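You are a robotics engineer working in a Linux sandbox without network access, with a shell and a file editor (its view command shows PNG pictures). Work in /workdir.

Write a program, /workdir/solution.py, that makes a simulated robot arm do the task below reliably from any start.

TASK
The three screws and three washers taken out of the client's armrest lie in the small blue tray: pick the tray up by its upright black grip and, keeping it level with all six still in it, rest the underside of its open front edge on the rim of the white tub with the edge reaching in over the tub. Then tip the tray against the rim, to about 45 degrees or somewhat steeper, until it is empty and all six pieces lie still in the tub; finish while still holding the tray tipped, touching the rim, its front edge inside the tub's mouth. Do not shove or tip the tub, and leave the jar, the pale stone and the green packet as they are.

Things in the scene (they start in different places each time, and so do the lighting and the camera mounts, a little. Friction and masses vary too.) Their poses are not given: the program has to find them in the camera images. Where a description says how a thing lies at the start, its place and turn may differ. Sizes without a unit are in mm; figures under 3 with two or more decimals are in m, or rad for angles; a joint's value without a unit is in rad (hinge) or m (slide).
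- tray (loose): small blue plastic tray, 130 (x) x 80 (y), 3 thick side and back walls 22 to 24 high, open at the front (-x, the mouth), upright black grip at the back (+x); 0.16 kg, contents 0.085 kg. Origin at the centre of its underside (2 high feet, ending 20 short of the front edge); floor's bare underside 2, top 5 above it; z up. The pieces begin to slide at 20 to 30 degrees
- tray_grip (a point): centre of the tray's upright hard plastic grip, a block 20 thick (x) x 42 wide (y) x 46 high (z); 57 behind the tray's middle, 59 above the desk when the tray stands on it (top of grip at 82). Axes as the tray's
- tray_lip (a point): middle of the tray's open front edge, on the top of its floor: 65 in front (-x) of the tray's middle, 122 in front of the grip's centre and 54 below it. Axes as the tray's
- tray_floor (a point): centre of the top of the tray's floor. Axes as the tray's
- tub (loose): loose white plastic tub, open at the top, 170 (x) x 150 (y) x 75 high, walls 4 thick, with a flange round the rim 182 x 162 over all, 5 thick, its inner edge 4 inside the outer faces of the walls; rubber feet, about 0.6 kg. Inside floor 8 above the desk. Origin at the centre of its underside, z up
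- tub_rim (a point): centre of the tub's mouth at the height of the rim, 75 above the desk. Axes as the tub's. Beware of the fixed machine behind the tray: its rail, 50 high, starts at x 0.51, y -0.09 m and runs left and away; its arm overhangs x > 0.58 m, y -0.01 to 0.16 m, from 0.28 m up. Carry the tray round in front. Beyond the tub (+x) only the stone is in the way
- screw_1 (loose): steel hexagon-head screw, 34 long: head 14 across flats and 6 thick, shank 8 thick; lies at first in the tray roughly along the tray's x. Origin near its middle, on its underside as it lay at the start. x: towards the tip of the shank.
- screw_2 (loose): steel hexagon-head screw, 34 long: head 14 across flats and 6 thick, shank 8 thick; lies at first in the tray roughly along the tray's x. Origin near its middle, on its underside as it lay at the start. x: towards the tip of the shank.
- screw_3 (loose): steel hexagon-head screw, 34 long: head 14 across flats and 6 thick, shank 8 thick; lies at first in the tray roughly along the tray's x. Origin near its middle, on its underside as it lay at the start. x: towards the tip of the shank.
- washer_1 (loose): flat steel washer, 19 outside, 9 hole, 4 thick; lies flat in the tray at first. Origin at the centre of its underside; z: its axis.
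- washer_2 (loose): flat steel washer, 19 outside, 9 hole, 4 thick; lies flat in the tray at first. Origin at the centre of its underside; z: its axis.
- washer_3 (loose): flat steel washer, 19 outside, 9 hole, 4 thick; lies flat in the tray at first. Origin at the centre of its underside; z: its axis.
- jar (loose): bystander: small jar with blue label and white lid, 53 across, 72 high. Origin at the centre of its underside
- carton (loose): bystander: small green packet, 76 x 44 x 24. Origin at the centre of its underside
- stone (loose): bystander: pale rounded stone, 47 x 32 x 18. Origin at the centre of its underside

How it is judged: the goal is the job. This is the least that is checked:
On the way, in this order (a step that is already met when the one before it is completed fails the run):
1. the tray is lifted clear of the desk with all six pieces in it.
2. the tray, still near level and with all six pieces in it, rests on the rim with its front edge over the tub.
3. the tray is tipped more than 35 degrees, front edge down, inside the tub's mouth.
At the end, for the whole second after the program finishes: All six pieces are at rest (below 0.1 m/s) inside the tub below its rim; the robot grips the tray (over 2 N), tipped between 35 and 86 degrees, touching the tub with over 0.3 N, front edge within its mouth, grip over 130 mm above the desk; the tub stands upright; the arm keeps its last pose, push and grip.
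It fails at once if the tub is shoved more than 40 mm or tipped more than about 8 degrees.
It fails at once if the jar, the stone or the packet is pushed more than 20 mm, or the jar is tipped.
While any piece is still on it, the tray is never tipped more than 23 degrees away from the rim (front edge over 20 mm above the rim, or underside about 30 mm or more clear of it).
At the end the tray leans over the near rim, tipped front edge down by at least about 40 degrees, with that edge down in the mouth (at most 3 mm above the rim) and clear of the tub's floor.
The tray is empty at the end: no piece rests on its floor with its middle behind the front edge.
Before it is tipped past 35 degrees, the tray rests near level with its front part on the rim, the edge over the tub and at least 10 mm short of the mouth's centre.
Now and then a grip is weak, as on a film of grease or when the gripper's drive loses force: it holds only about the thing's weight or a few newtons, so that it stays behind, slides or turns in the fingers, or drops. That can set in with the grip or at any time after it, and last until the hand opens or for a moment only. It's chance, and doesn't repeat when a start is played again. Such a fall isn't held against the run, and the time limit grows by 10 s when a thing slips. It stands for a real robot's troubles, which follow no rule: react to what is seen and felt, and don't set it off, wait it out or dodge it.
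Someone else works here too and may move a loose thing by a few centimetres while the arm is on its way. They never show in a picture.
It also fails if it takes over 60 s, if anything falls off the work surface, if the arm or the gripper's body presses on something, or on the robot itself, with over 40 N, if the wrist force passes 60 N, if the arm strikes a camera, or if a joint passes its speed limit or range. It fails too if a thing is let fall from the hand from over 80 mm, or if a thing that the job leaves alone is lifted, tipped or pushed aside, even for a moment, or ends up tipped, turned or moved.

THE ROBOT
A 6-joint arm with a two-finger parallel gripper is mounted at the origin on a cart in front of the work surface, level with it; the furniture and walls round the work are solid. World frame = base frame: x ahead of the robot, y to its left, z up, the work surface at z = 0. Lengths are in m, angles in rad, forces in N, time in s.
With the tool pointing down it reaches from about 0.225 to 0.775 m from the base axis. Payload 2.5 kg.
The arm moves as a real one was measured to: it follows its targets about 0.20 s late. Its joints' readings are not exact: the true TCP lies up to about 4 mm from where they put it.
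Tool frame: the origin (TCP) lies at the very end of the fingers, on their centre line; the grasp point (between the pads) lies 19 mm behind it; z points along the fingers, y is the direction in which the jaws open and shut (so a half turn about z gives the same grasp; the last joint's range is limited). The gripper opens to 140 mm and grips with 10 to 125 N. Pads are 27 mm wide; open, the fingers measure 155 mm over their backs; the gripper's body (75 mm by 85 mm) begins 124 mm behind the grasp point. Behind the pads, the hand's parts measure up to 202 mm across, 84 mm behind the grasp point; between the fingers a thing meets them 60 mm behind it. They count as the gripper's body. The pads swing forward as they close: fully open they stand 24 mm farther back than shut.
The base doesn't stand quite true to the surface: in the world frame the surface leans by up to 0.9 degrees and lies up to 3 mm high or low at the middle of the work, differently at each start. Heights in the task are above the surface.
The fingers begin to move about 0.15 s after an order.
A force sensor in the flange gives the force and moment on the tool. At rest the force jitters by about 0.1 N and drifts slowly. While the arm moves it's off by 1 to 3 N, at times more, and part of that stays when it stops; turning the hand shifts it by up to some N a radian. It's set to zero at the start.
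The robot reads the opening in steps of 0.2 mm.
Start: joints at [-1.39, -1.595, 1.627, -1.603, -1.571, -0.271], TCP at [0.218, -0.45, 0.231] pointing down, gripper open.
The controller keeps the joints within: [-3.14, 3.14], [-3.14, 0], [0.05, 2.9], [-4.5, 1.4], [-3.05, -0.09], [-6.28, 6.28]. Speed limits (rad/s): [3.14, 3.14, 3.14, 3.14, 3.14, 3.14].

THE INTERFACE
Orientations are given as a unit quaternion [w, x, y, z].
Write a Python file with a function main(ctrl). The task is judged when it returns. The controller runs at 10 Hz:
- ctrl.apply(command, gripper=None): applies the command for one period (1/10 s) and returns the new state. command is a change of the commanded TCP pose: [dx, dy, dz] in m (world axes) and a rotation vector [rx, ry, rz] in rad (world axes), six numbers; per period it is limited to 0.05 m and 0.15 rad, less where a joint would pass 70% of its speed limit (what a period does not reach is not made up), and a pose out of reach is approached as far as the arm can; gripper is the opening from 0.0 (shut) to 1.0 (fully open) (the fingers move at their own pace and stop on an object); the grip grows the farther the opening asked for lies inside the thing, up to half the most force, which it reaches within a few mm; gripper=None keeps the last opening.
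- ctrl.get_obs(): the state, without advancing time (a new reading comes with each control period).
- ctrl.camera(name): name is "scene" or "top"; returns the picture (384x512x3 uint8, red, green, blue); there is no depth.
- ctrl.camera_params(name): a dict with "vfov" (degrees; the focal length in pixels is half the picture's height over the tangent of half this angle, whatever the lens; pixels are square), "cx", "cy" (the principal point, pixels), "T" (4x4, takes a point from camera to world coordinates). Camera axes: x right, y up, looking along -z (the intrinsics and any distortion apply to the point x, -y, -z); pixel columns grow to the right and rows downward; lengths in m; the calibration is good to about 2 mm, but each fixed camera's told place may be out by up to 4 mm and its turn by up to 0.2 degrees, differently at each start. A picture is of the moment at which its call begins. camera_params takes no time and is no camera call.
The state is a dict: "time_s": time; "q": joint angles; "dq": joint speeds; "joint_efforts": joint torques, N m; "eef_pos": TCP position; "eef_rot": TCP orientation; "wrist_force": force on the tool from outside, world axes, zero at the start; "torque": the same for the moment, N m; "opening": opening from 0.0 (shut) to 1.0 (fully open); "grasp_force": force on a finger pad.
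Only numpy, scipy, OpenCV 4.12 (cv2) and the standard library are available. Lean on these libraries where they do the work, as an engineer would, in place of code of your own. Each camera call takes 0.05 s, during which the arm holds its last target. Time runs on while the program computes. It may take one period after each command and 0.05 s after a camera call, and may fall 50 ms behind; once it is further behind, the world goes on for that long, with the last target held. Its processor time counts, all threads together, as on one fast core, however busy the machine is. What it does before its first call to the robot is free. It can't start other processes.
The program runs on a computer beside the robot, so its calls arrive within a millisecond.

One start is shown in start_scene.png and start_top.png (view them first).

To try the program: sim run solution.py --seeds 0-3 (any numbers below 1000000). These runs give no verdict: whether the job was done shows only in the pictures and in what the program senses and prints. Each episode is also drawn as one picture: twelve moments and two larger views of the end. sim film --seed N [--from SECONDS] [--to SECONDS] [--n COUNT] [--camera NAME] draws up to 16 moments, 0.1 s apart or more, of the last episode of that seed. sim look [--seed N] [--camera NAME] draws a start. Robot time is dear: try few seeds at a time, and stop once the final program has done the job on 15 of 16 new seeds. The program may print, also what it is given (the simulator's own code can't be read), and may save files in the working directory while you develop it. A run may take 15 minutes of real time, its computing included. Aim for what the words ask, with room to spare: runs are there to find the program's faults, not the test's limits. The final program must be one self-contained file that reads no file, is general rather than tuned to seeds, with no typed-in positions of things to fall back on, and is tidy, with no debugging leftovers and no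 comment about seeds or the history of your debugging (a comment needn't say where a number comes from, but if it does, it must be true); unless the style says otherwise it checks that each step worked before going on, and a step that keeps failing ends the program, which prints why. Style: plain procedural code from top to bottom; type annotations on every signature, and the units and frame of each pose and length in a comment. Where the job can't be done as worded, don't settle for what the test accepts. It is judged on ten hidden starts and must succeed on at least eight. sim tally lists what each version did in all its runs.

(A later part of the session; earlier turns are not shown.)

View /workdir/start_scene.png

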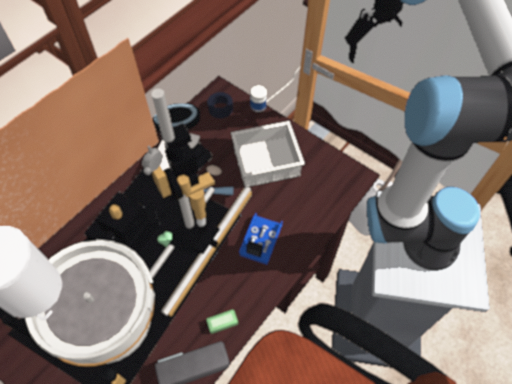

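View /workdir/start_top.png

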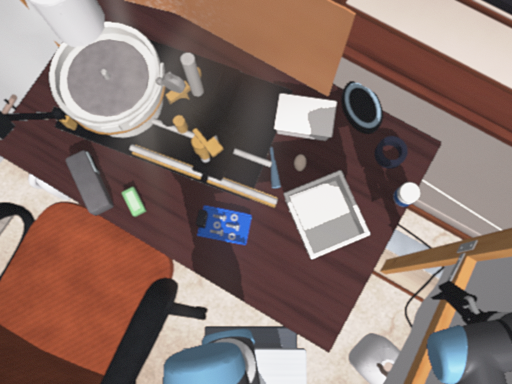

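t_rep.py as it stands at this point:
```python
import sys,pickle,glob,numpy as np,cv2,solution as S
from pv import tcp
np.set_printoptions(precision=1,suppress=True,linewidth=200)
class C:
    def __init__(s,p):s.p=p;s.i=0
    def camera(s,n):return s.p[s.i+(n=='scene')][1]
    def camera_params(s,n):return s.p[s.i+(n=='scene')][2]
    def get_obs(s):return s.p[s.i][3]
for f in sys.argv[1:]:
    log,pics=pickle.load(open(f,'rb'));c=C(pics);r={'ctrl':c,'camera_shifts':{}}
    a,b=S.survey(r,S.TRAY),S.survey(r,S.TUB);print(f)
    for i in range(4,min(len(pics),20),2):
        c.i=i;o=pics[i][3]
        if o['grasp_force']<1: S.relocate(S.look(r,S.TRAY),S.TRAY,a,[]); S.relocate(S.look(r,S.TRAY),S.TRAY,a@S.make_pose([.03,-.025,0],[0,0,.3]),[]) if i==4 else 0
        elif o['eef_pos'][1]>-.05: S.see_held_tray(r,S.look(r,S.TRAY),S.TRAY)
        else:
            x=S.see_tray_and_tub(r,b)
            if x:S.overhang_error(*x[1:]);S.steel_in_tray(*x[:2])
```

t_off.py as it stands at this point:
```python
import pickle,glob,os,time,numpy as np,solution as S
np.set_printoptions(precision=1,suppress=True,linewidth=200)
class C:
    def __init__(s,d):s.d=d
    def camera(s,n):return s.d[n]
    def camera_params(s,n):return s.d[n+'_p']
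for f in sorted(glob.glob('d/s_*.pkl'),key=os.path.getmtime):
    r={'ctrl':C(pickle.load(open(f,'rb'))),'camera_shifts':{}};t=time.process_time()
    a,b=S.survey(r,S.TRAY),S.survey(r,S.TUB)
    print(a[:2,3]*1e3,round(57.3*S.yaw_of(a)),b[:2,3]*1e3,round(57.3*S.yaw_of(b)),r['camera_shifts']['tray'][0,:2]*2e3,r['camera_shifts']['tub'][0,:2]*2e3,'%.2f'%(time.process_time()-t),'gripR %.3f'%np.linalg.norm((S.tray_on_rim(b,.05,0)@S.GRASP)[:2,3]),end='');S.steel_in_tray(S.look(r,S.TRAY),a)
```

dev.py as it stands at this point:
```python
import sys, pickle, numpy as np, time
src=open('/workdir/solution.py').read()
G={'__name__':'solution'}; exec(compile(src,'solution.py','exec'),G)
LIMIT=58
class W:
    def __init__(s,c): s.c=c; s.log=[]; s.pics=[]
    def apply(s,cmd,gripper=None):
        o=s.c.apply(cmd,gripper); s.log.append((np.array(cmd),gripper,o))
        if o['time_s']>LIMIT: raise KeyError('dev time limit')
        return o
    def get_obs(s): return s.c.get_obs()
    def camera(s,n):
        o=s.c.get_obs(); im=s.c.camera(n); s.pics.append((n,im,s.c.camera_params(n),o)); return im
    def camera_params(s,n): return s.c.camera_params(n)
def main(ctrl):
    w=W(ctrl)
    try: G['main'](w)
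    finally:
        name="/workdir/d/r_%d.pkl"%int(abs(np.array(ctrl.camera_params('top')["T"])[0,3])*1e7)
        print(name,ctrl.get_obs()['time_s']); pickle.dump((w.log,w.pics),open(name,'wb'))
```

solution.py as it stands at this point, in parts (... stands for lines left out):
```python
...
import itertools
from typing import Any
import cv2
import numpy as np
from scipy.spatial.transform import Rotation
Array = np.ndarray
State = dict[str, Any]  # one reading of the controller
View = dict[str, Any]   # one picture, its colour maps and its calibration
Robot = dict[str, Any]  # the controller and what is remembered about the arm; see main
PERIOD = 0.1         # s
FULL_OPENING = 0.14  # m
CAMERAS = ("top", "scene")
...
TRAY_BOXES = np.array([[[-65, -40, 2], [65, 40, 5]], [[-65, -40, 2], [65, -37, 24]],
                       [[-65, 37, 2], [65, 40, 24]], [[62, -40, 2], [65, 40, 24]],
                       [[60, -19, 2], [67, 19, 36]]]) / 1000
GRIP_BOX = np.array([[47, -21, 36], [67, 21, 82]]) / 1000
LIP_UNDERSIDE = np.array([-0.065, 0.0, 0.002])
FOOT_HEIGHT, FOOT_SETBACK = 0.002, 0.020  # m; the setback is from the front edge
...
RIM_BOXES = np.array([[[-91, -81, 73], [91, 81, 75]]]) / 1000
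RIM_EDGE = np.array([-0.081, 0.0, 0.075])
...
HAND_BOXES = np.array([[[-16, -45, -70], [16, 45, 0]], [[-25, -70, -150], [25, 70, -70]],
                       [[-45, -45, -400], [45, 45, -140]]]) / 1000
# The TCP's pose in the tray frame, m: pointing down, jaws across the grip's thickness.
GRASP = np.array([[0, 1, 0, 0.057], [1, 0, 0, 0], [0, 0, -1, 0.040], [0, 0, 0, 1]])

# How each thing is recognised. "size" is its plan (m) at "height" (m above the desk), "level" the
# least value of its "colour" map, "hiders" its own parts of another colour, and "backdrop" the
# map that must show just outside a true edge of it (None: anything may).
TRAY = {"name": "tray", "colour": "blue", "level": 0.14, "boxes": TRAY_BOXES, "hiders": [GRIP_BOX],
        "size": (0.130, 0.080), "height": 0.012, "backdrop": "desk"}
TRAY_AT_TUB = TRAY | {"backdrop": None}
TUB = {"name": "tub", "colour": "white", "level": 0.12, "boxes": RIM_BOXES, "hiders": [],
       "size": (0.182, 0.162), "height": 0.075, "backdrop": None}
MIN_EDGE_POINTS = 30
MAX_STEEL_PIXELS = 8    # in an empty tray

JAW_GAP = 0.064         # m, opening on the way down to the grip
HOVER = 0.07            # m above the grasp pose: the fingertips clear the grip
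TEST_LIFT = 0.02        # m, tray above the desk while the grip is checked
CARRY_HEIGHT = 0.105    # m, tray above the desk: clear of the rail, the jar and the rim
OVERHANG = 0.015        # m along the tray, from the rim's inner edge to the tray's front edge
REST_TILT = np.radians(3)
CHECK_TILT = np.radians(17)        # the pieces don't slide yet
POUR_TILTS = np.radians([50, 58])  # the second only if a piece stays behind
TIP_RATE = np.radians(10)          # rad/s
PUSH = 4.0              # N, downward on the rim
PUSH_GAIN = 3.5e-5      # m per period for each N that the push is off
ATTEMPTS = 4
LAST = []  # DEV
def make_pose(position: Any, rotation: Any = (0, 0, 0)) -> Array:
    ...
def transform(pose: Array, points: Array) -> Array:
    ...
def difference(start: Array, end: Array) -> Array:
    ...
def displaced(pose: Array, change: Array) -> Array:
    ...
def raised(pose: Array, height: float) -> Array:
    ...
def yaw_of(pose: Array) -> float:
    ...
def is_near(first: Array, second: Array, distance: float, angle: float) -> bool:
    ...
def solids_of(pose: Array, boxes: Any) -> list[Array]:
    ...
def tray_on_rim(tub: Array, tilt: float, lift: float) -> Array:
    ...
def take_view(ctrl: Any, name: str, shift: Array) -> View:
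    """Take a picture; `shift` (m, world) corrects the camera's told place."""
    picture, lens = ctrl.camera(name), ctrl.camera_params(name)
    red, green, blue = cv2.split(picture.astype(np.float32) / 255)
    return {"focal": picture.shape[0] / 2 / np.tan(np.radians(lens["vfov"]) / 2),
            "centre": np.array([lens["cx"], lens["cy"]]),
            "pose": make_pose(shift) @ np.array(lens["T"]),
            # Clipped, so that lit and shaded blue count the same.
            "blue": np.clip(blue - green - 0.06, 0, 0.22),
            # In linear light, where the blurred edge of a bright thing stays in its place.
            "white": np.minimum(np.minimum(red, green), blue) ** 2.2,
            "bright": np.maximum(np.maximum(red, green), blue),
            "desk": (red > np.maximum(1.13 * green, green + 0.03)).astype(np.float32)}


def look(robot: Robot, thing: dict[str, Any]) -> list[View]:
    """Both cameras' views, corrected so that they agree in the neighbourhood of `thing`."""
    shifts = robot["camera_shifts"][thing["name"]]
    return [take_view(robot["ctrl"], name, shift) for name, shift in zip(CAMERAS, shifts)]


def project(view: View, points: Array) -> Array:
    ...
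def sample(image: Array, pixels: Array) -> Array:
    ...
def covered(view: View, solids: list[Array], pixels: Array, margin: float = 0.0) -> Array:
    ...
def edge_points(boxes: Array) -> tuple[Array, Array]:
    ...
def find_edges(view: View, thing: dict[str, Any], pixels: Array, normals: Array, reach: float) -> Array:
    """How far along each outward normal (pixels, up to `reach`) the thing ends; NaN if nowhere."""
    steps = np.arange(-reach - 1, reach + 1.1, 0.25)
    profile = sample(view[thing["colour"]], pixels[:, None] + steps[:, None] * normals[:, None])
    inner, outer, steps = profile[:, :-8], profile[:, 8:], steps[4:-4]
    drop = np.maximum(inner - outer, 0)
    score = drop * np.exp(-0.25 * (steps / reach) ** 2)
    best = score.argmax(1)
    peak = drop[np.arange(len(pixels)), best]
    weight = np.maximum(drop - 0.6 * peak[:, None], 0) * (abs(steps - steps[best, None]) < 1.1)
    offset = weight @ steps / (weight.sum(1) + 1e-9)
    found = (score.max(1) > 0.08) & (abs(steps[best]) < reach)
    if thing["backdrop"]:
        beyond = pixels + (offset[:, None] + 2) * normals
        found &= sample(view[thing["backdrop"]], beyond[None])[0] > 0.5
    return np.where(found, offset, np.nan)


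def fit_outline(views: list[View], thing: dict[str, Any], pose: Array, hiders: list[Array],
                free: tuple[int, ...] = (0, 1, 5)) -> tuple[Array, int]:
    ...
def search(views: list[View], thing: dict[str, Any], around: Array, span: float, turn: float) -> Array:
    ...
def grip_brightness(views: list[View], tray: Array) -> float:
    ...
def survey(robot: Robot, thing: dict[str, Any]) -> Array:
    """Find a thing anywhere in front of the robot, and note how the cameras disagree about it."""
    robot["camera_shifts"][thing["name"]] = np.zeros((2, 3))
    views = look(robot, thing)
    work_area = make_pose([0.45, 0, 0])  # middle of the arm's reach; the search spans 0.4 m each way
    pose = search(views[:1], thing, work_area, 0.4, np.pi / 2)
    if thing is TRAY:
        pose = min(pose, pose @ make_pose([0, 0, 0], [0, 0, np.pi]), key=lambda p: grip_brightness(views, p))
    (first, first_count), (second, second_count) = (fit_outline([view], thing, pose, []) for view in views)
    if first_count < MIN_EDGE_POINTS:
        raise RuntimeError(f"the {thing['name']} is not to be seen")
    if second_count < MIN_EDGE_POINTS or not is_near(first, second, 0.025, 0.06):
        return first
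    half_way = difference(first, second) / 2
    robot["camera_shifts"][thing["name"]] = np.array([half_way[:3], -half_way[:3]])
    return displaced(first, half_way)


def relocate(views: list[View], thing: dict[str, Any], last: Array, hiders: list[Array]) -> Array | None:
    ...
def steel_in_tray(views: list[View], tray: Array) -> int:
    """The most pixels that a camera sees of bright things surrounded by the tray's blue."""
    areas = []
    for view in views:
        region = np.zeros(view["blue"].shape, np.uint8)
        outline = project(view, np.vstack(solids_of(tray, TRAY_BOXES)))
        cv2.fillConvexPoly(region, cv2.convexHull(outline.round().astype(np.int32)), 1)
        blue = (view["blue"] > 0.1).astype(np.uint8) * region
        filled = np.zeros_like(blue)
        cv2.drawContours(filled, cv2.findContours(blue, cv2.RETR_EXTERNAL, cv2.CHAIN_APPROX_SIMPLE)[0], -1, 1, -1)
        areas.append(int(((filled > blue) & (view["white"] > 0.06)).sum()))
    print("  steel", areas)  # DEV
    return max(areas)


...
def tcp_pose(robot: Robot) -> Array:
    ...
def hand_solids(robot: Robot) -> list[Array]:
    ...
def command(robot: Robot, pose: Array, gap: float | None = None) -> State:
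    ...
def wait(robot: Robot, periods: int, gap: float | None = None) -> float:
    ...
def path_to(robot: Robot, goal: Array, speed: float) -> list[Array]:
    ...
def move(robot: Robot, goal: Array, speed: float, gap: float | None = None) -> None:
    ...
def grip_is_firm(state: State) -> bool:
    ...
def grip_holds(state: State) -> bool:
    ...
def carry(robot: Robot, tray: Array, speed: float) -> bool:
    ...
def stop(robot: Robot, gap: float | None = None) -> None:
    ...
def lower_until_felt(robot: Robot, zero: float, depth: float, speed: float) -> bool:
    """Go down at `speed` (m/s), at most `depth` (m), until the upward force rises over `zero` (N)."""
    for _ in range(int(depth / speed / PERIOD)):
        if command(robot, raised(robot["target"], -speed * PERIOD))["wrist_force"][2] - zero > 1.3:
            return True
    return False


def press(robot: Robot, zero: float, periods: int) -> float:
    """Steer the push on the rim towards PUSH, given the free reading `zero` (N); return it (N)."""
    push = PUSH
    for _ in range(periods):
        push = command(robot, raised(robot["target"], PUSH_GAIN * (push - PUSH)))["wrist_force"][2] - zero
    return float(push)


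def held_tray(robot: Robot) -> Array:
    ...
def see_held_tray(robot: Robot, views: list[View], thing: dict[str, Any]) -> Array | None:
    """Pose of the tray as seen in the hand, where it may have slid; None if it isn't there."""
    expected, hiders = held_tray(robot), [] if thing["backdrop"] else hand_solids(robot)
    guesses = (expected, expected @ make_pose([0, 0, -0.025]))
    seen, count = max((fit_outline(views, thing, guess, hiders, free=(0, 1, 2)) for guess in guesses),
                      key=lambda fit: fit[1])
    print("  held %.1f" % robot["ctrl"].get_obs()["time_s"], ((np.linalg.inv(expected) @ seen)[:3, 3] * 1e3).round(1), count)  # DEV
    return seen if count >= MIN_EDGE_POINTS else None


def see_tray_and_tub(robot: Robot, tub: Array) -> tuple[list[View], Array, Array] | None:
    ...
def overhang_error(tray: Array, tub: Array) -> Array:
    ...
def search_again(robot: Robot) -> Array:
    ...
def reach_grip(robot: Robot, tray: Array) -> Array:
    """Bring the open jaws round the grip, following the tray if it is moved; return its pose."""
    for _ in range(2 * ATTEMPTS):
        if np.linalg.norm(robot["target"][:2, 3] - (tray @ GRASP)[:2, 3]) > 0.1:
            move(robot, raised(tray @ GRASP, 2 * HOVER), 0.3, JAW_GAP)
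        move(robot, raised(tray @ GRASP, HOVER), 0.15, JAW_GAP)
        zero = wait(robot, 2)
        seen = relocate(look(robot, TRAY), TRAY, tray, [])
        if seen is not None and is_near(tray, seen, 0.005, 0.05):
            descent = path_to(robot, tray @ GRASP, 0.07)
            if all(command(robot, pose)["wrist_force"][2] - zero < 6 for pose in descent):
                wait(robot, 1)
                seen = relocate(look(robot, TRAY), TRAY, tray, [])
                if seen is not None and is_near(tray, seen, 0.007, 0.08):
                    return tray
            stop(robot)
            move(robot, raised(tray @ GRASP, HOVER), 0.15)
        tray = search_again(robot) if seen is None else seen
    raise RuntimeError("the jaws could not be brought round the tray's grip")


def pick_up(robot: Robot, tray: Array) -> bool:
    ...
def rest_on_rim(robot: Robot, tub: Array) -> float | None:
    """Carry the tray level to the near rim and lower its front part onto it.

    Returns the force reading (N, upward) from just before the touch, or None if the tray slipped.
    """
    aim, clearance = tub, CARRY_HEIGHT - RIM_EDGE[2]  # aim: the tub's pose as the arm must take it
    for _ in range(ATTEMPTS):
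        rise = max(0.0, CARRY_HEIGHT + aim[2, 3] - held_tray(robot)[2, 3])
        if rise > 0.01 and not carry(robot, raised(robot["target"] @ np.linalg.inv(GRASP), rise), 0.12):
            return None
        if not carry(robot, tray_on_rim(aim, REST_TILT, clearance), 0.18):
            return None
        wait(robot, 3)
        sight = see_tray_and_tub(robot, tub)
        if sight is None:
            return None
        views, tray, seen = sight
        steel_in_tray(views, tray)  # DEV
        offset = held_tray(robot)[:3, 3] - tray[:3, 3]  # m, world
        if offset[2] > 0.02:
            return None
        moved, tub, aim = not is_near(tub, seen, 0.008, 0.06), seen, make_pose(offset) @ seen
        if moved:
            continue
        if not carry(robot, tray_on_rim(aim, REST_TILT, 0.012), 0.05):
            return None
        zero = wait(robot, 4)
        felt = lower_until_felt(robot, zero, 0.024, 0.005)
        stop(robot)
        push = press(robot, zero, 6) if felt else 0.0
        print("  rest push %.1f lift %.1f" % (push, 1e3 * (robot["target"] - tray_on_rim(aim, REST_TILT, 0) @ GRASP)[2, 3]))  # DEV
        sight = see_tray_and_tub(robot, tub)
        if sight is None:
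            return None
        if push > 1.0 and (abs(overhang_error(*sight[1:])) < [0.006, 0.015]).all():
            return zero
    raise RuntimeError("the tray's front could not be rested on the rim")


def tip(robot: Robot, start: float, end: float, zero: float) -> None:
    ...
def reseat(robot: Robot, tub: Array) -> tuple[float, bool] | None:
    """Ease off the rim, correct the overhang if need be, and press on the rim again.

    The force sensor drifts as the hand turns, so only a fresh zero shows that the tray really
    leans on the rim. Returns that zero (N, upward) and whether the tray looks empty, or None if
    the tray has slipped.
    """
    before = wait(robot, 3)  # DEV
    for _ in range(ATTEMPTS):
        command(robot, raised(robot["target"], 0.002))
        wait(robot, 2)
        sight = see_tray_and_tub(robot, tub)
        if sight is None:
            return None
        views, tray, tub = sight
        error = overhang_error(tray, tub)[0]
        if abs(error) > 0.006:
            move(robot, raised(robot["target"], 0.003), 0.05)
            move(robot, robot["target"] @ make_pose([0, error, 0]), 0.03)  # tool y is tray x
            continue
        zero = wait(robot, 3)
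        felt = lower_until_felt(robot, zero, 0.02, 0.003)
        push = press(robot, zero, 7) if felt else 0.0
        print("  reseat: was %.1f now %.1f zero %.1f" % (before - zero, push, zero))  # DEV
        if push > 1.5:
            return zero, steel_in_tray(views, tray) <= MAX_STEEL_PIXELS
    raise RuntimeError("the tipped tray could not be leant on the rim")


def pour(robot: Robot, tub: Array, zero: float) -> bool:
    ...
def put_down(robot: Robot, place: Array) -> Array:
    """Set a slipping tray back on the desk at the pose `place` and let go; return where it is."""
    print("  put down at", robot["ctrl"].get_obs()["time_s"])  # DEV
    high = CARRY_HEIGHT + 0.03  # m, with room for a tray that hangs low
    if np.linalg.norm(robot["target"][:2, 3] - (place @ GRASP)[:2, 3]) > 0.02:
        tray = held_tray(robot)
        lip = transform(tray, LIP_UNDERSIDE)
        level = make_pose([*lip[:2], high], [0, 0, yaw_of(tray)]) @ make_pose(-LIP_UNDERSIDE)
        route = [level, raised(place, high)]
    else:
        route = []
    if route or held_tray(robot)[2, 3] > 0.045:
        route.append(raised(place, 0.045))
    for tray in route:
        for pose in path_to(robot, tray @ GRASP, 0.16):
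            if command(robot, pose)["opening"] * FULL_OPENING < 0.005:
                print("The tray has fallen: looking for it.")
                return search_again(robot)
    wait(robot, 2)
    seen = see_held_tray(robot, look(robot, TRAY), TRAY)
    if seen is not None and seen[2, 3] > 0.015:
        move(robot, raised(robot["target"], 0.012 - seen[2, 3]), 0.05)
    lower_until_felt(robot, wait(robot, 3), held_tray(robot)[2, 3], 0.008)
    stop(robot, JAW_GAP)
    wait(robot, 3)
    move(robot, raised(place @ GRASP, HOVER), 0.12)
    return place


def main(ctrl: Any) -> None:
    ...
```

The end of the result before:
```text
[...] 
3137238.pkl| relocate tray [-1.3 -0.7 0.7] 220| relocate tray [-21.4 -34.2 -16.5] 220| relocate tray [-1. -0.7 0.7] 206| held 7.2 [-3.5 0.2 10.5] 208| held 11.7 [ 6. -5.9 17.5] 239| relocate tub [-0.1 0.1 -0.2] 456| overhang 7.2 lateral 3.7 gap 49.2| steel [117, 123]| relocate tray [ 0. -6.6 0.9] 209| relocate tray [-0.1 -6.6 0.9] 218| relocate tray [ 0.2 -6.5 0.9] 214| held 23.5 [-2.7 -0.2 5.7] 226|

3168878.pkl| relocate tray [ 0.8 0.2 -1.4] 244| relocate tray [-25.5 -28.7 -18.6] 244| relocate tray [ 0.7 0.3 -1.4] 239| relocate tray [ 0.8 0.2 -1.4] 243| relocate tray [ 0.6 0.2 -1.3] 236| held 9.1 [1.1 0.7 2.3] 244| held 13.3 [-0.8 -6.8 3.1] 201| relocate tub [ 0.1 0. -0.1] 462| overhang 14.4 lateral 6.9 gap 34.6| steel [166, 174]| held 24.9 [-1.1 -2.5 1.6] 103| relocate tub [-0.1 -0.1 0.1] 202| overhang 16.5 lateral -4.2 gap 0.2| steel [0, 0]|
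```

```bash
cd /workdir; python3 - <<'E'
s=open('solution.py').read()
def rep(a,b):
    global s
    assert s.count(a)==1,(a,s.count(a)); s=s.replace(a,b)
rep('''    guesses = (expected, expected @ make_pose([0, 0, -0.025]))
    seen, count = max((fit_outline(views, thing, guess, hiders, free=(0, 1, 2)) for guess in guesses),
                      key=lambda fit: fit[1])
''','''    seen, count = fit_outline(views, thing, expected, hiders, free=(0, 1, 2))
    slid, slid_count = fit_outline(views, thing, expected @ make_pose([0, 0, -0.025]), hiders, free=(0, 1, 2))
    if slid_count > 1.3 * count:
        seen, count = slid, slid_count
''')
rep('''        move(robot, raised(robot["target"], 0.012 - seen[2, 3]), 0.05)
    lower_until_felt(robot, wait(robot, 3), held_tray(robot)[2, 3], 0.008)
''','''        lower_until_felt(robot, zero, seen[2, 3] - 0.012, 0.02)
    lower_until_felt(robot, zero, held_tray(robot)[2, 3], 0.008)
''')
rep('''    wait(robot, 2)
    seen = see_held_tray(robot, look(robot, TRAY), TRAY)
''','''    zero = wait(robot, 4)
    seen = see_held_tray(robot, look(robot, TRAY), TRAY)
''')
rep('''(view["blue"] > 0.1)''','''(view["blue"] > 0.6 * np.median(view["blue"][region > 0]))''')
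open('solution.py','w').write(s)
E
OMP_NUM_THREADS=1 python3 t_rep.py d/r_*.pkl | grep -E "steel|held|d/r"| tr '\n' '|' | sed 's/d\/r_/\n/g; s/  */ /g'; echo; sim run dev.py --seeds 4-7 | grep -v drawn
```

```text

2661069.pkl| held 7.4 [ 1.1 -0.8 1.4] 161| held 12.1 [-0.9 -4. -0.5] 186| steel [46, 175]| held 23.7 [ 2.4 -1.8 0.9] 63| steel [0, 0]|
2674077.pkl| held 7.7 [-2.5 0.4 3.7] 149| held 11.9 [ 2.1 -3.7 3. ] 215| steel [73, 190]| held 24.1 [ 3.5 -0.1 1.2] 189| steel [0, 0]|
2695679.pkl| held 7.6 [ 0.6 1.1 11. ] 187| held 11.9 [ 6.1 -6. -1.4] 190| steel [35, 159]| held 22.8 [ 2.6 -2.4 -6.3] 271| steel [0, 0]|
2742491.pkl| held 7.4 [ 0.4 -0.8 1.7] 191| held 11.4 [ 7.2 -8.3 10.1] 137| steel [108, 141]| held 24.2 [10.3 -7.9 4.3] 264| steel [0, 0]|
2793210.pkl| held 7.8 [-4.2 -1.8 -8.4] 127| held 12.6 [0.9 0.2 5. ] 193| steel [49, 100]| held 24.7 [4.6 3.6 3.2] 120| steel [0, 0]|
2807717.pkl| held 7.8 [ 2.7 -0.1 -2.1] 188| held 11.8 [ 2.7 -10. -0.2] 244| steel [28, 160]| held 22.4 [ 1.9 -8. -3.4] 189| steel [0, 0]|
2980294.pkl| held 6.3 [-1. -0.5 -2.8] 261| held 7.5 [-1.1 -0.7 -3.3] 260| held 11.6 [ 5. -5.5 6.7] 170| steel [17, 123]| held 16.4 [ 4.9 -5.7 6.8] 166| steel [19, 60]| held 23.5 [ 2.5 -1.9 3.2] 195| steel [0, 0]|
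3137238.pkl| held 7.2 [-3.5 0.2 10.5] 208| held 11.7 [ 6. -5.9 17.5] 239| steel [101, 108]| held 23.5 [-2.7 -0.2 5.7] 226|
3168878.pkl| held 9.1 [1.1 0.7 2.3] 244| held 13.3 [-0.8 -6.8 3.1] 201| steel [154, 174]| held 24.9 [-1.1 -2.5 1.6] 103| steel [0, 0]|
seed 4: stopped at 13.26 s: the force at the wrist passed 60 N (13.26 s, 0.17 s of it while the program computed)
  peaks (forces smoothed over 0.04 s; joint_speed as a share of its limit): {'wrist_N': 60.46, 'joint_speed': 0.69}
  printed:
      start [465. 167.] 99 [ 449. -257.] -13
      relocate tray [-1.3 -0.7  0.   0.   0.   0.7] 223
      relocate tray [-1.1 -0.5  0.   0.   0.   0.7] 214
      held 6.3 [-2.6  0.4  5.7] 227
      weight 2.8
      held 7.4 [-2.9  0.2  8.4] 213
      held 11.9 [ 5.9 -6.2 17.6] 242
      relocate tub [-0.   0.   0.   0.   0.  -0.2] 456
      steel [100, 107]
seed 5: stopped at 13.78 s: the force at the wrist passed 60 N (13.78 s, 0.18 s of it while the program computed)
  peaks (forces smoothed over 0.04 s; joint_speed as a share of its limit): {'wrist_N': 60.19, 'joint_speed': 0.65}
  printed:
      start [448. 168.] 72 [ 546. -261.] -20
      relocate tray [ 0.7  1.5  0.   0.   0.  -0.1] 113
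      relocate tray [ 1.1 -0.7  0.   0.   0.  -0.1] 129
      held 7.0 [ -6.5  -2.2 -12.3] 132
      weight 2.6
      held 8.1 [ -5.5  -2.4 -10.7] 127
      held 12.3 [ 6.1 -3.6 23.9] 121
      relocate tub [ 0.1  0.   0.   0.   0.  -0.1] 330
      steel [4, 96]
seed 6: ran (26.08 s, 0.38 s of it while the program computed)
  peaks (forces smoothed over 0.04 s; joint_speed as a share of its limit): {'wrist_N': 7.51, 'joint_speed': 0.64}
  printed:
      start [460.  89.] 95 [ 411. -161.] 7
      relocate tray [-1.4 -0.2  0.   0.   0.   0.3] 230
      relocate tray [-0.9 -0.1  0.   0.   0.   1. ] 201
      held 6.5 [-2.4  1.9  8.4] 209
      weight 2.6
      held 7.6 [-2.6  1.8  8.3] 205
      held 11.7 [0.2 3.  5.6] 188
      relocate tub [0.1 0.  0.  0.  0.  0. ] 477
      steel [36, 174]
      rest push 3.2 lift 6.3
      held 15.1 [0.1 2.6 9.3] 203
      relocate tub [-0. -0.  0.  0.  0. -0.] 478
      overhang 14.5 lateral 0.5 gap 11.6
      tipped, lift change -0.3
      held 17.2 [-1.1  7.4 -0.5] 113
      relocate tub [0. 0. 0. 0. 0. 0.] 380
      overhang 15.2 lateral -4.3 gap 1.9
      reseat: was 4.0 now 4.5 zero -3.3
      steel [0, 95]
      tipped, lift change -1.8
      held 22.9 [-0.8  4.1  5.1] 118
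      relocate tub [0.  0.  0.  0.  0.  0.1] 279
      overhang 15.5 lateral -0.9 gap 5.3
      reseat: was 4.1 now 4.4 zero -4.3
      steel [0, 0]
    Done: the tray is empty and leans on the rim.
    /workdir/d/r_2990579.pkl 24.7833
seed 7: stopped at 24.33 s: the force at the wrist passed 60 N (24.33 s, 0.3 s of it while the program computed)
  peaks (forces smoothed over 0.04 s; joint_speed as a share of its limit): {'wrist_N': 60.09, 'joint_speed': 0.65}
  printed:
      start [441. 106.] 119 [ 554. -252.] -3
      relocate tray [-0.1 -0.4  0.   0.   0.   0.5] 255
      relocate tray [-0.1 -0.5  0.   0.   0.   0.5] 266
      held 6.2 [-0.9  0.3 -3.7] 263
    The tray slipped: setting it down to grip it again.
      put down at 6.2833
      held 6.8 [-1.   0.3 -4.5] 264
      relocate tray [-0.2 -0.4  0.   0.   0.   0.5] 255
      relocate tray [-0.  -0.6  0.   0.   0.   0.4] 278
      held 11.0 [-0.9  0.4 -3.9] 266
      weight 3.1
      held 12.1 [-0.8  0.2 -4.5] 249
      held 16.2 [ 4.7 -6.6 20.2] 137
      relocate tub [ 0.1 -0.   0.   0.   0.   0.1] 387
      steel [26, 140]
      rest push 0.3 lift 11.5
      held 18.6 [ 4.3 -7.5 22.6] 149
      relocate tub [-0. -0.  0.  0.  0. -0.] 393
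      held 19.9 [ 4.4 -6.4 20.5] 151
      relocate tub [-0. -0.  0.  0.  0.  0.] 385
      steel [18, 146]
      rest push 0.7 lift 11.5
      held 21.9 [ 3.9 -7.6 22.5] 153
      relocate tub [-0. -0.  0.  0.  0. -0.] 393
      held 23.3 [ 4.8 -6.5 21.3] 141
      relocate tub [-0. -0.  0.  0.  0. -0.] 386
      steel [20, 136]
4 run
```

```bash
cd /workdir; ls -lt d | head -6; cat > ov.py <<'E'
import sys,pickle,numpy as np,cv2,solution as S
class C:
    def __init__(s,p):s.p=p;s.i=0
    def camera(s,n):return s.p[s.i+(n=='scene')][1]
    def camera_params(s,n):return s.p[s.i+(n=='scene')][2]
    def get_obs(s):return s.p[s.i][3]
ims=[]
for arg in sys.argv[1:]:
    f,i=arg.split(':');i=int(i)
    log,pics=pickle.load(open(f,'rb'));c=C(pics);r={'ctrl':c,'camera_shifts':{}}
    a,b=S.survey(r,S.TRAY),S.survey(r,S.TUB);c.i=i
    vs,tray,tub=S.see_tray_and_tub(r,b)
    for k,v in enumerate(vs):
        ce=S.project(v,tray[:3,3]).round();K=8
        im=cv2.resize(cv2.getRectSubPix(pics[i+k][1],(81,81),tuple(map(float,ce)))[...,::-1],None,fx=K,fy=K,interpolation=cv2.INTER_CUBIC)
        for T,col in((tray,(0,0,255)),(S.held_tray(r),(0,255,0))):
            for p in (S.project(v,S.transform(T,S.edge_points(S.TRAY_BOXES)[0]))-ce+40.5)*K: cv2.circle(im,(int(p[0]),int(p[1])),1,col)
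        bl=cv2.resize(cv2.getRectSubPix(v['blue'],(81,81),tuple(map(float,ce))),None,fx=K,fy=K,interpolation=cv2.INTER_CUBIC)
        ims.append(im)
    ims.append(cv2.cvtColor(np.clip(bl*1100,0,255).astype('u1'),cv2.COLOR_GRAY2BGR))
cv2.imwrite('a.png',np.vstack([np.hstack(ims[i:i+3]) for i in range(0,len(ims),3)]))
E
python3 ov.py d/r_3137238.pkl:10 d/r_2742491.pkl:10
```

View /workdir/a.png

```text
total 122748
-rw-r--r-- 1 agent agent 11950713 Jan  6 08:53 r_2990579.pkl
-rw-r--r-- 1 agent agent 23954926 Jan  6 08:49 r_3137238.pkl
-rw-r--r-- 1 agent agent  8410085 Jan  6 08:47 r_2793210.pkl
-rw-r--r-- 1 agent agent  8406505 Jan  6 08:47 r_2742491.pkl
-rw-r--r-- 1 agent agent 10773135 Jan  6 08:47 r_3168878.pkl
  held 11.7 [ 6.  -5.9 17.5] 239
  relocate tub [-0.1  0.1  0.   0.   0.  -0.2] 456
  held 11.4 [ 7.2 -8.3 10.1] 137
  relocate tub [ 0.1 -0.1  0.   0.   0.   0.1] 394
```

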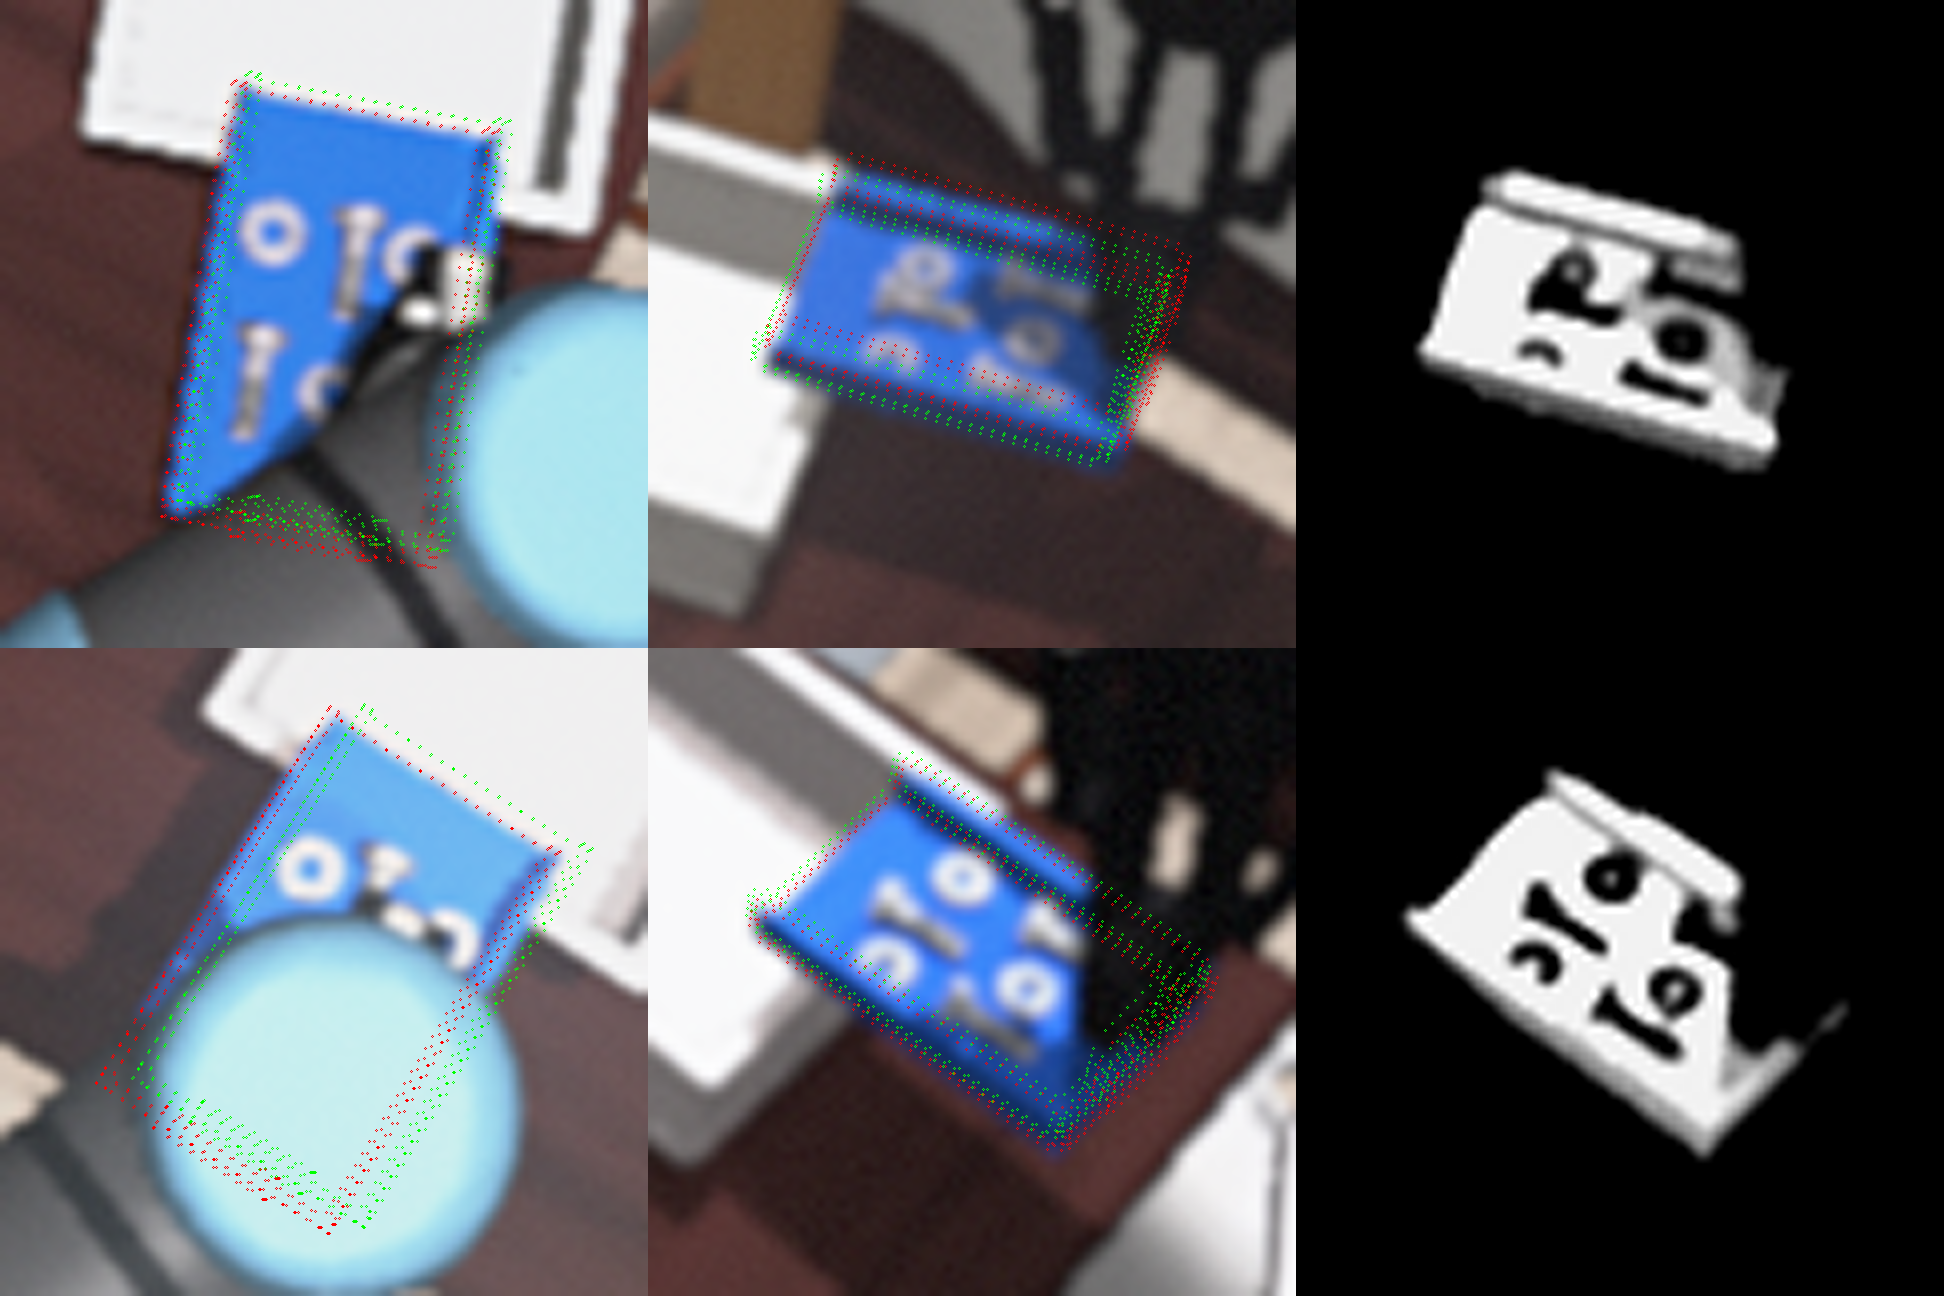

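```bash
cd /workdir; python3 - <<'E'
s=open('solution.py').read()
def rep(a,b):
    global s
    assert s.count(a)==1,(a,s.count(a)); s=s.replace(a,b)
rep('''            # Clipped, so that lit and shaded blue count the same.
            "blue": np.clip(blue - green - 0.06, 0, 0.22),''','''            # Relative and clipped, so that lit and shaded blue count the same.
            "blue": np.clip((blue - green) / (blue + 0.25) - 0.08, 0, 0.15),''')
rep('"level": 0.14,','"level": 0.1,')
rep("score.max(1) > 0.08","score.max(1) > 0.06")
rep("CARRY_HEIGHT = 0.105    #","CARRY_HEIGHT = 0.11     #")
rep("REST_TILT = np","MAX_SAG = 0.014         # m; a tray that meets the rim higher than this has slid in the hand\nREST_TILT = np")
a=s.index("def press(")
s=s[:a]+'''def seat(robot: Robot, zero: float, depth: float, speed: float) -> bool:
    """Lower the tray, at `speed` (m/s) and at most `depth` (m), until it bears on the rim with PUSH.

    `zero` is the upward force (N) read while it hangs free.
    """
    lowest = robot["target"][2, 3] - depth
    while lower_until_felt(robot, zero, robot["target"][2, 3] - lowest, speed):
        stop(robot)
        push = PUSH
        for _ in range(7):
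            state = command(robot, raised(robot["target"], PUSH_GAIN * (push - PUSH)))
            push = state["wrist_force"][2] - zero
        print("  seat %.1f push %.1f" % (state["time_s"], push))  # DEV
        if push > PUSH / 2:
            return True
    return False


def held_tray(robot: Robot) -> Array:
    """Pose that the tray has if it sits in the hand as it was gripped."""
    return tcp_pose(robot) @ np.linalg.inv(GRASP)


# ---------------------------------------------------------------- steps of the job

def search_again(robot: Robot) -> Array:
    """Take the empty hand back to where it started, out of the cameras' way; return the tray's pose."""
    move(robot, raised(robot["target"], robot["home"][2, 3] - robot["target"][2, 3]), 0.25, JAW_GAP)
    move(robot, robot["home"], 0.3)
    return survey(robot, TRAY)


def reach_grip(robot: Robot, tray: Array) -> Array:
    """Bring the open jaws round the grip, following the tray if it is moved; return its pose."""
    for _ in range(2 * ATTEMPTS):
        if np.linalg.norm(robot["target"][:2, 3] - (tray @ GRASP)[:2, 3]) > 0.1:
            move(robot, raised(tray @ GRASP, 2 * HOVER), 0.3, JAW_GAP)
        move(robot, raised(tray @ GRASP, HOVER), 0.15, JAW_GAP)
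        zero = wait(robot, 2)
        seen = relocate(look(robot, TRAY), TRAY, tray, [])
        if seen is not None and is_near(tray, seen, 0.005, 0.05):
            descent = path_to(robot, tray @ GRASP, 0.07)
            if all(command(robot, pose)["wrist_force"][2] - zero < 6 for pose in descent):
                wait(robot, 1)
                seen = relocate(look(robot, TRAY), TRAY, tray, [])
                if seen is not None and is_near(tray, seen, 0.007, 0.08):
                    return tray
            stop(robot)
            move(robot, raised(tray @ GRASP, HOVER), 0.15)
        tray = search_again(robot) if seen is None else seen
    raise RuntimeError("the jaws could not be brought round the tray's grip")


def pick_up(robot: Robot, tray: Array) -> bool:
    """Close on the grip, lift the tray a little off the desk and check that it came along."""
    unloaded = wait(robot, 1)
    wait(robot, 5, 0.0)
    standing, _ = fit_outline(look(robot, TRAY), TRAY, tray, [])
    if not carry(robot, raised(tray, TEST_LIFT), 0.05):
        return False
    weight = unloaded - wait(robot, 3)  # N
    lifted, _ = fit_outline(look(robot, TRAY), TRAY, raised(standing, TEST_LIFT), [], free=(2,))
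    print("  weight %.1f lifted %.1f" % (weight, 1e3 * lifted[2, 3]), _)  # DEV
    return weight > 1.0 and lifted[2, 3] > TEST_LIFT / 2


def see_tub(robot: Robot, tub: Array) -> tuple[list[View], Array]:
    """Views, and the tub's present pose, while the hand holds the tray at the tub."""
    hiders = hand_solids(robot) + solids_of(held_tray(robot), TRAY_BOXES)
    for _ in range(ATTEMPTS):
        views = look(robot, TUB)
        seen = relocate(views, TUB, tub, hiders)
        if seen is not None:
            return views, seen
    raise RuntimeError("the tub is no longer to be seen")


def tray_offset(robot: Robot, views: list[View], expected: Array) -> Array | None:
    """Where the held tray is seen (m, its own axes, z = 0) from the pose `expected`; None if lost.

    The cameras judge height poorly, so the fit only slides the tray in the plane of its floor.
    """
    seen, count = fit_outline(views, TRAY_AT_TUB, expected, hand_solids(robot), free=(0, 1))
    offset = (np.linalg.inv(expected) @ seen)[:3, 3]
    print("  offset %.1f" % robot["ctrl"].get_obs()["time_s"], (1e3 * offset[:2]).round(1), count)  # DEV
    return offset if count >= MIN_EDGE_POINTS and grip_holds(robot["ctrl"].get_obs()) else None


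def rest_on_rim(robot: Robot, tub: Array) -> float | None:
    """Carry the tray level to the near rim and lower its front part onto it.

    Returns the upward force (N) read just before the touch, or None if the tray slipped.
    """
    clearance = CARRY_HEIGHT - RIM_EDGE[2]
    correction = np.eye(4)  # tray frame: takes out the errors of the cameras, joints and grip
    for _ in range(ATTEMPTS):
        tray = robot["target"] @ np.linalg.inv(GRASP)
        if not (carry(robot, raised(tray, max(0.0, CARRY_HEIGHT - tray[2, 3])), 0.12)
                and carry(robot, tray_on_rim(tub, REST_TILT, clearance) @ correction, 0.18)):
            return None
        wait(robot, 3)
        views, seen = see_tub(robot, tub)
        offset = tray_offset(robot, views, held_tray(robot))
        if offset is None:
            return None
        correction, moved, tub = make_pose(-offset), not is_near(tub, seen, 0.008, 0.06), seen
        if moved:
            continue
        resting = tray_on_rim(tub, REST_TILT, 0.0)
        if not carry(robot, raised(resting, clearance) @ correction, 0.05):
            return None
        if lower_until_felt(robot, wait(robot, 2), clearance - MAX_SAG + 0.002, 0.015):
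            stop(robot)
            continue
        zero = wait(robot, 4)
        seated = seat(robot, zero, 2 * MAX_SAG, 0.005)
        print("  rest lift %.1f" % (1e3 * (held_tray(robot) - resting)[2, 3]))  # DEV
        views, tub = see_tub(robot, tub)
        offset = tray_offset(robot, views, tray_on_rim(tub, REST_TILT, 0.0))
        if offset is None:
            return None
        if seated and abs(offset[0]) < 0.006 and abs(offset[1]) < 0.015:
            return zero
    raise RuntimeError("the tray's front could not be rested on the rim")


def tip(robot: Robot, start: float, end: float, zero: float) -> None:
    """Turn the resting tray about the rim from one tilt to another (rad), pushing lightly on it."""
    tub = robot["target"] @ np.linalg.inv(tray_on_rim(np.eye(4), start, 0) @ GRASP)  # as it is felt
    lift = 0.0  # m
    for tilt in np.linspace(start, end, int((end - start) / TIP_RATE / PERIOD) + 1)[1:]:
        push = command(robot, tray_on_rim(tub, tilt, lift) @ GRASP)["wrist_force"][2] - zero
        lift = np.clip(lift + PUSH_GAIN * (push - PUSH), -0.008, 0.008)
    print("  tipped, lift change %.1f" % (1e3 * lift))  # DEV


def reseat(robot: Robot, tub: Array, tilt: float) -> tuple[float, bool] | None:
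    """Ease off the rim and press on it again, correcting the overhang if need be.

    The force sensor drifts as the hand turns, so only a fresh zero shows that the tray, at `tilt`
    (rad), really leans on the rim. Returns that zero (N, upward) and whether the tray looks empty,
    or None if the tray has slipped.
    """
    before = wait(robot, 3)  # DEV
    for _ in range(ATTEMPTS):
        command(robot, raised(robot["target"], 0.002))
        zero = wait(robot, 6)
        print("  reseat: was %.1f zero %.1f" % (before - zero, zero))  # DEV
        if not seat(robot, zero, 0.015, 0.003):
            return None
        views, tub = see_tub(robot, tub)
        leaning = tray_on_rim(tub, tilt, 0.0)
        offset = tray_offset(robot, views, leaning)
        if offset is None:
            return None
        if abs(offset[0]) < 0.007:
            return zero, steel_in_tray(views, leaning @ make_pose(offset)) <= MAX_STEEL_PIXELS
        move(robot, raised(robot["target"], 0.004), 0.05)
        move(robot, robot["target"] @ make_pose([0, -offset[0], 0]), 0.02)  # tool y is tray x
    raise RuntimeError("the tipped tray could not be leant on the rim")


def pour(robot: Robot, tub: Array, zero: float) -> bool:
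    """Tip the resting tray until it is empty and leave it leaning; False if it slipped."""
    for start, end in itertools.pairwise([REST_TILT, CHECK_TILT, *POUR_TILTS]):
        tip(robot, start, end, zero)
        seated = reseat(robot, tub, end)
        if seated is None:
            return False
        zero, empty = seated
        if end > CHECK_TILT and empty:
            return True
    raise RuntimeError("a piece stays in the tray even at the steepest tilt")


def put_down(robot: Robot, place: Array) -> Array:
    """Set a slipping tray back on the desk at the pose `place` and let go; return where it is."""
    print("  put down", {k: round(v, 3) for k, v in robot["ctrl"].get_obs().items() if k in ("time_s", "opening", "grasp_force")})  # DEV
    tray, route = held_tray(robot), []
    if np.linalg.norm(tray[:2, 3] - place[:2, 3]) > 0.01:
        high = CARRY_HEIGHT + 0.02  # m, with room for a tray that hangs low
        lip = transform(tray, LIP_UNDERSIDE)
        level = make_pose([*lip[:2], high], [0, 0, yaw_of(tray)]) @ make_pose(-LIP_UNDERSIDE)
        route = [level, raised(place, high)]
    if tray[2, 3] > 0.04:
        route.append(raised(place, 0.04))
    for waypoint in route:
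        for pose in path_to(robot, waypoint @ GRASP, 0.16):
            if command(robot, pose)["opening"] * FULL_OPENING < 0.005:
                print("The tray has fallen: looking for it.")
                return search_again(robot)
    lower_until_felt(robot, wait(robot, 3), held_tray(robot)[2, 3] - 0.001, 0.012)
    stop(robot, JAW_GAP)
    wait(robot, 3)
    move(robot, raised(place @ GRASP, HOVER), 0.12)
    return place


'''+s[s.index("def main("):]
open('solution.py','w').write(s)
s=open('dev.py').read()
s=s.replace("if o['time_s']>LIMIT:","if o['time_s']>LIMIT or np.linalg.norm(o['wrist_force'])>45:")
open('dev.py','w').write(s)
E
cat > t_rep.py <<'E'
import sys,pickle,glob,numpy as np,cv2,solution as S
np.set_printoptions(precision=1,suppress=True,linewidth=200)
class C:
    def __init__(s,p):s.p=p;s.i=0
    def camera(s,n):return s.p[s.i+(n=='scene')][1]
    def camera_params(s,n):return s.p[s.i+(n=='scene')][2]
    def get_obs(s):return s.p[s.i][3]
for f in sys.argv[1:]:
    log,pics=pickle.load(open(f,'rb'));c=C(pics);r={'ctrl':c,'camera_shifts':{}}
    a,b=S.survey(r,S.TRAY),S.survey(r,S.TUB);print(f,r['camera_shifts']['tray'][0,:2]*2e3,r['camera_shifts']['tub'][0,:2]*2e3)
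    for i in range(4,min(len(pics),20),2):
        c.i=i;o=pics[i][3];e=S.held_tray(r)
        if o['grasp_force']<1: st=S.relocate(S.look(r,S.TRAY),S.TRAY,a,[])
        elif o['eef_pos'][1]>-.05:
            print('lift',['%.1f'%(1e3*S.fit_outline(S.look(r,S.TRAY),S.TRAY,S.raised(st,e[2,3]+k),[],(2,))[0][2,3]) for k in (0,.02)])
        else:
            v=S.look(r,S.TUB);tilt=np.arcsin(e[2,0])
            print('tilt %.0f'%(57.3*tilt),'z %.1f'%(1e3*(S.fit_outline(v,S.TRAY_AT_TUB,e,S.hand_solids(r),(0,1,2))[0]-e)[2,3]))
            x=e if e[2,3]>.095 and tilt<.1 else S.tray_on_rim(b,tilt,0)
            of=S.tray_offset(r,v,x);S.steel_in_tray(v,x@S.make_pose(of))
E
OMP_NUM_THREADS=1 python3 t_off.py;OMP_NUM_THREADS=1 python3 t_rep.py d/r_*.pkl | tr '\n' '|' | sed 's/d\/r_/\n\n/g; s/  */ /g; s/ 0\. 0\. 0\. / /g'
```

```text
[453.4  64.1] 87 [ 407.4 -162. ] 20 [ 2.2 -2. ] [ 6.4 -1. ] 0.30 gripR 0.323  steel [205, 178]
[452.1 132. ] 122 [ 563.7 -242.2] -7 [-9.7 -2. ] [-9.2  2. ] 0.28 gripR 0.438  steel [246, 209]
[452.1  25.4] 71 [ 420.2 -237.4] -13 [-3.8  6.4] [-2.8 10.7] 0.21 gripR 0.309  steel [222, 162]
[468.6 162.7] 73 [ 455.2 -211.8] 17 [2.9 2.1] [3.2 4. ] 0.20 gripR 0.384  steel [208, 222]
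[447.2 168.9] 72 [ 546.5 -260.9] -20 [ 2.7 -2.4] [6.2 0.7] 0.20 gripR 0.421  steel [225, 222]
[465.2 167.4] 99 [ 449.4 -256.9] -13 [ 5.4 -4.5] [ 4.5 -6. ] 0.21 gripR 0.344  steel [216, 184]
[460.   88.7] 95 [ 411.  -160.5] 7 [ 6.2 -1.5] [ 2.5 -0.9] 0.20 gripR 0.292  steel [220, 180]
[440.9 106.2] 119 [ 554.3 -252.4] -3 [-3.3 -0.7] [-4.7  3.3] 0.20 gripR 0.441  steel [216, 177]
[461.3  61.9] 85 [ 441.9 -162. ] 3 [ 4.1 -1. ] [ 6.  -0.1] 0.19 gripR 0.308  steel [240, 195]
[480.6 134.1] 116 [ 507.3 -270.1] 7 [-6.9  2.4] [-6.4  3.8] 0.20 gripR 0.437  steel [229, 205]
[452.6 148.9] 107 [ 525.4 -215.9] 2 [ 0.9 -0.1] [-0.1  1.3] 0.20 gripR 0.405  steel [178, 212]
[459.2 142. ] 81 [ 453.2 -294.4] -28 [1.2 2.2] [2.4 0.6] 0.21 gripR 0.356  steel [231, 204]
[466.9  61.8] 84 [ 382.2 -231.3] -10 [-2.7 -4.9] [ 0.6 -5. ] 0.20 gripR 0.281  steel [242, 190]
[437.1 186.3] 60 [ 402.6 -208.4] -20 [-6.  -0.8] [-4.  -0.2] 0.28 gripR 0.270  steel [236, 257]
[485.9 197.7] 126 [ 485.1 -230.5] 7 [ 4.1 -1.9] [ 3.5 -0.7] 0.25 gripR 0.392  steel [198, 248]
[453.  162.5] 92 [ 390.1 -196.1] -33 [-4.3 -1.7] [-1.2  4. ] 0.20 gripR 0.253  steel [256, 351]


2661069.pkl [ 4.1 -1.9] [ 3.5 -0.7]| relocate tray [0.8 0.1 0.9] 172| relocate tray [ 0.9 -0.1 1. ] 175|lift ['16.2', '16.2']|tilt 3 z 1.6| offset 12.1 [-0.5 -5.1] 210| steel [44, 189]|tilt 52 z 0.6| offset 23.7 [1.4 2.7] 122| steel [0, 0]|

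2674077.pkl [-2.7 -4.9] [ 0.6 -5. ]| relocate tray [ 0.4 0.3 -0.4] 171| relocate tray [ 0.6 0.2 -0.6] 174|lift ['24.3', '24.3']|tilt 3 z 1.5| offset 11.9 [ 0.8 -5.8] 218| steel [89, 208]|tilt 52 z 3.8| offset 24.1 [-0.3 2.8] 178| steel [0, 0]|

2695679.pkl [1.2 2.2] [2.4 0.6]| relocate tray [-0.5 0.5 -0.3] 159| relocate tray [ 0.3 0.5 -0.3] 177|lift ['26.4', '26.4']|tilt 3 z -2.3| offset 11.9 [ 7.6 -6.8] 173| steel [29, 153]|tilt 52 z -1.5| offset 22.8 [1.5 2.9] 218| steel [0, 0]|

2742491.pkl [-4.3 -1.7] [-1.2 4. ]| relocate tray [0.2 0.5 0.2] 187| relocate tray [0.4 0.3 0.3] 188|lift ['23.9', '23.9']|tilt 3 z 6.4| offset 11.4 [ 5.9 -5.9] 119| steel [121, 161]|tilt 52 z 8.7| offset 24.2 [-7.5 2.9] 209| steel [0, 0]|

2793210.pkl [2.9 2.1] [3.2 4. ]| relocate tray [-0.5 1.2 -0.3] 129| relocate tray [ 0.6 1.5 -0.4] 131|lift ['25.9', '25.9']|tilt 3 z 2.5| offset 12.6 [1.6 1. ] 196| steel [53, 106]|tilt 52 z 4.9| offset 24.7 [0.1 3.3] 111| steel [0, 0]|

2807717.pkl [-3.8 6.4] [-2.8 10.7]| relocate tray [-0.3 0.4 -0.1] 179| relocate tray [-0.1 0.6 -0.1] 167|lift ['13.4', '13.4']|tilt 3 z -2.7| offset 11.8 [ 3.5 -10.7] 226| steel [31, 152]|tilt 52 z -2.2| offset 22.4 [2.1 1.2] 170| steel [0, 0]|

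2980294.pkl [-9.7 -2. ] [-9.2 2. ]| relocate tray [ 0.5 -0.1 0. ] 255|lift ['-1.2', '-1.2']|lift ['17.1', '17.1']|tilt 3 z 5.6| offset 11.6 [ 4.9 -3.1] 144| steel [25, 146]|tilt 3 z 6.2| offset 16.4 [ 5.4 -5. ] 163| steel [28, 138]|tilt 52 z 3.0| offset 23.5 [-0.8 -2.4] 167| steel [0, 0]|

2990579.pkl [ 6.2 -1.5] [ 2.5 -0.9]| relocate tray [-0.1 -0.2 0. ] 208| relocate tray [ 0.3 -0.2 0.6] 186|lift ['5.7', '5.7']|lift ['25.3', '25.3']|tilt 3 z 2.9| offset 11.6 [1. 4.7] 169| steel [39, 162]|tilt 3 z 3.2| offset 15.0 [1.3 1.7] 176| steel [39, 160]|tilt 17 z 3.6| offset 17.1 [0.2 3.6] 119| steel [0, 85]|tilt 50 z 1.1| offset 22.8 [-4.6 4. ] 100| steel [0, 0]|

3137238.pkl [ 5.4 -4.5] [ 4.5 -6. ]| relocate tray [-0.7 -0.4 0.6] 205| relocate tray [-0.5 -0.5 0.7] 202|lift ['33.0', '33.1']|tilt 3 z 5.2| offset 11.7 [ 4.8 -3.4] 241| steel [126, 125]| relocate tray [ 0.2 -6.1 0.7] 208| relocate tray [ 0.2 -6. 0.6] 212| relocate tray [ 0.4 -6.1 0.7] 208|lift ['39.0', '39.0']|

3168878.pkl [ 2.2 -2. ] [ 6.4 -1. ]| relocate tray [ 1.2 -0.1 -1. ] 231| relocate tray [ 1.1 -0. -1. ] 223| relocate tray [ 1.1 -0.1 -1. ] 228| relocate tray [ 1.1 0.1 -0.9] 227|lift ['17.6', '17.6']|tilt 3 z 1.5| offset 13.3 [-0.3 -7. ] 196| steel [165, 176]|tilt 52 z -1.1| offset 24.9 [-0.7 4.2] 107| steel [0, 0]|
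```

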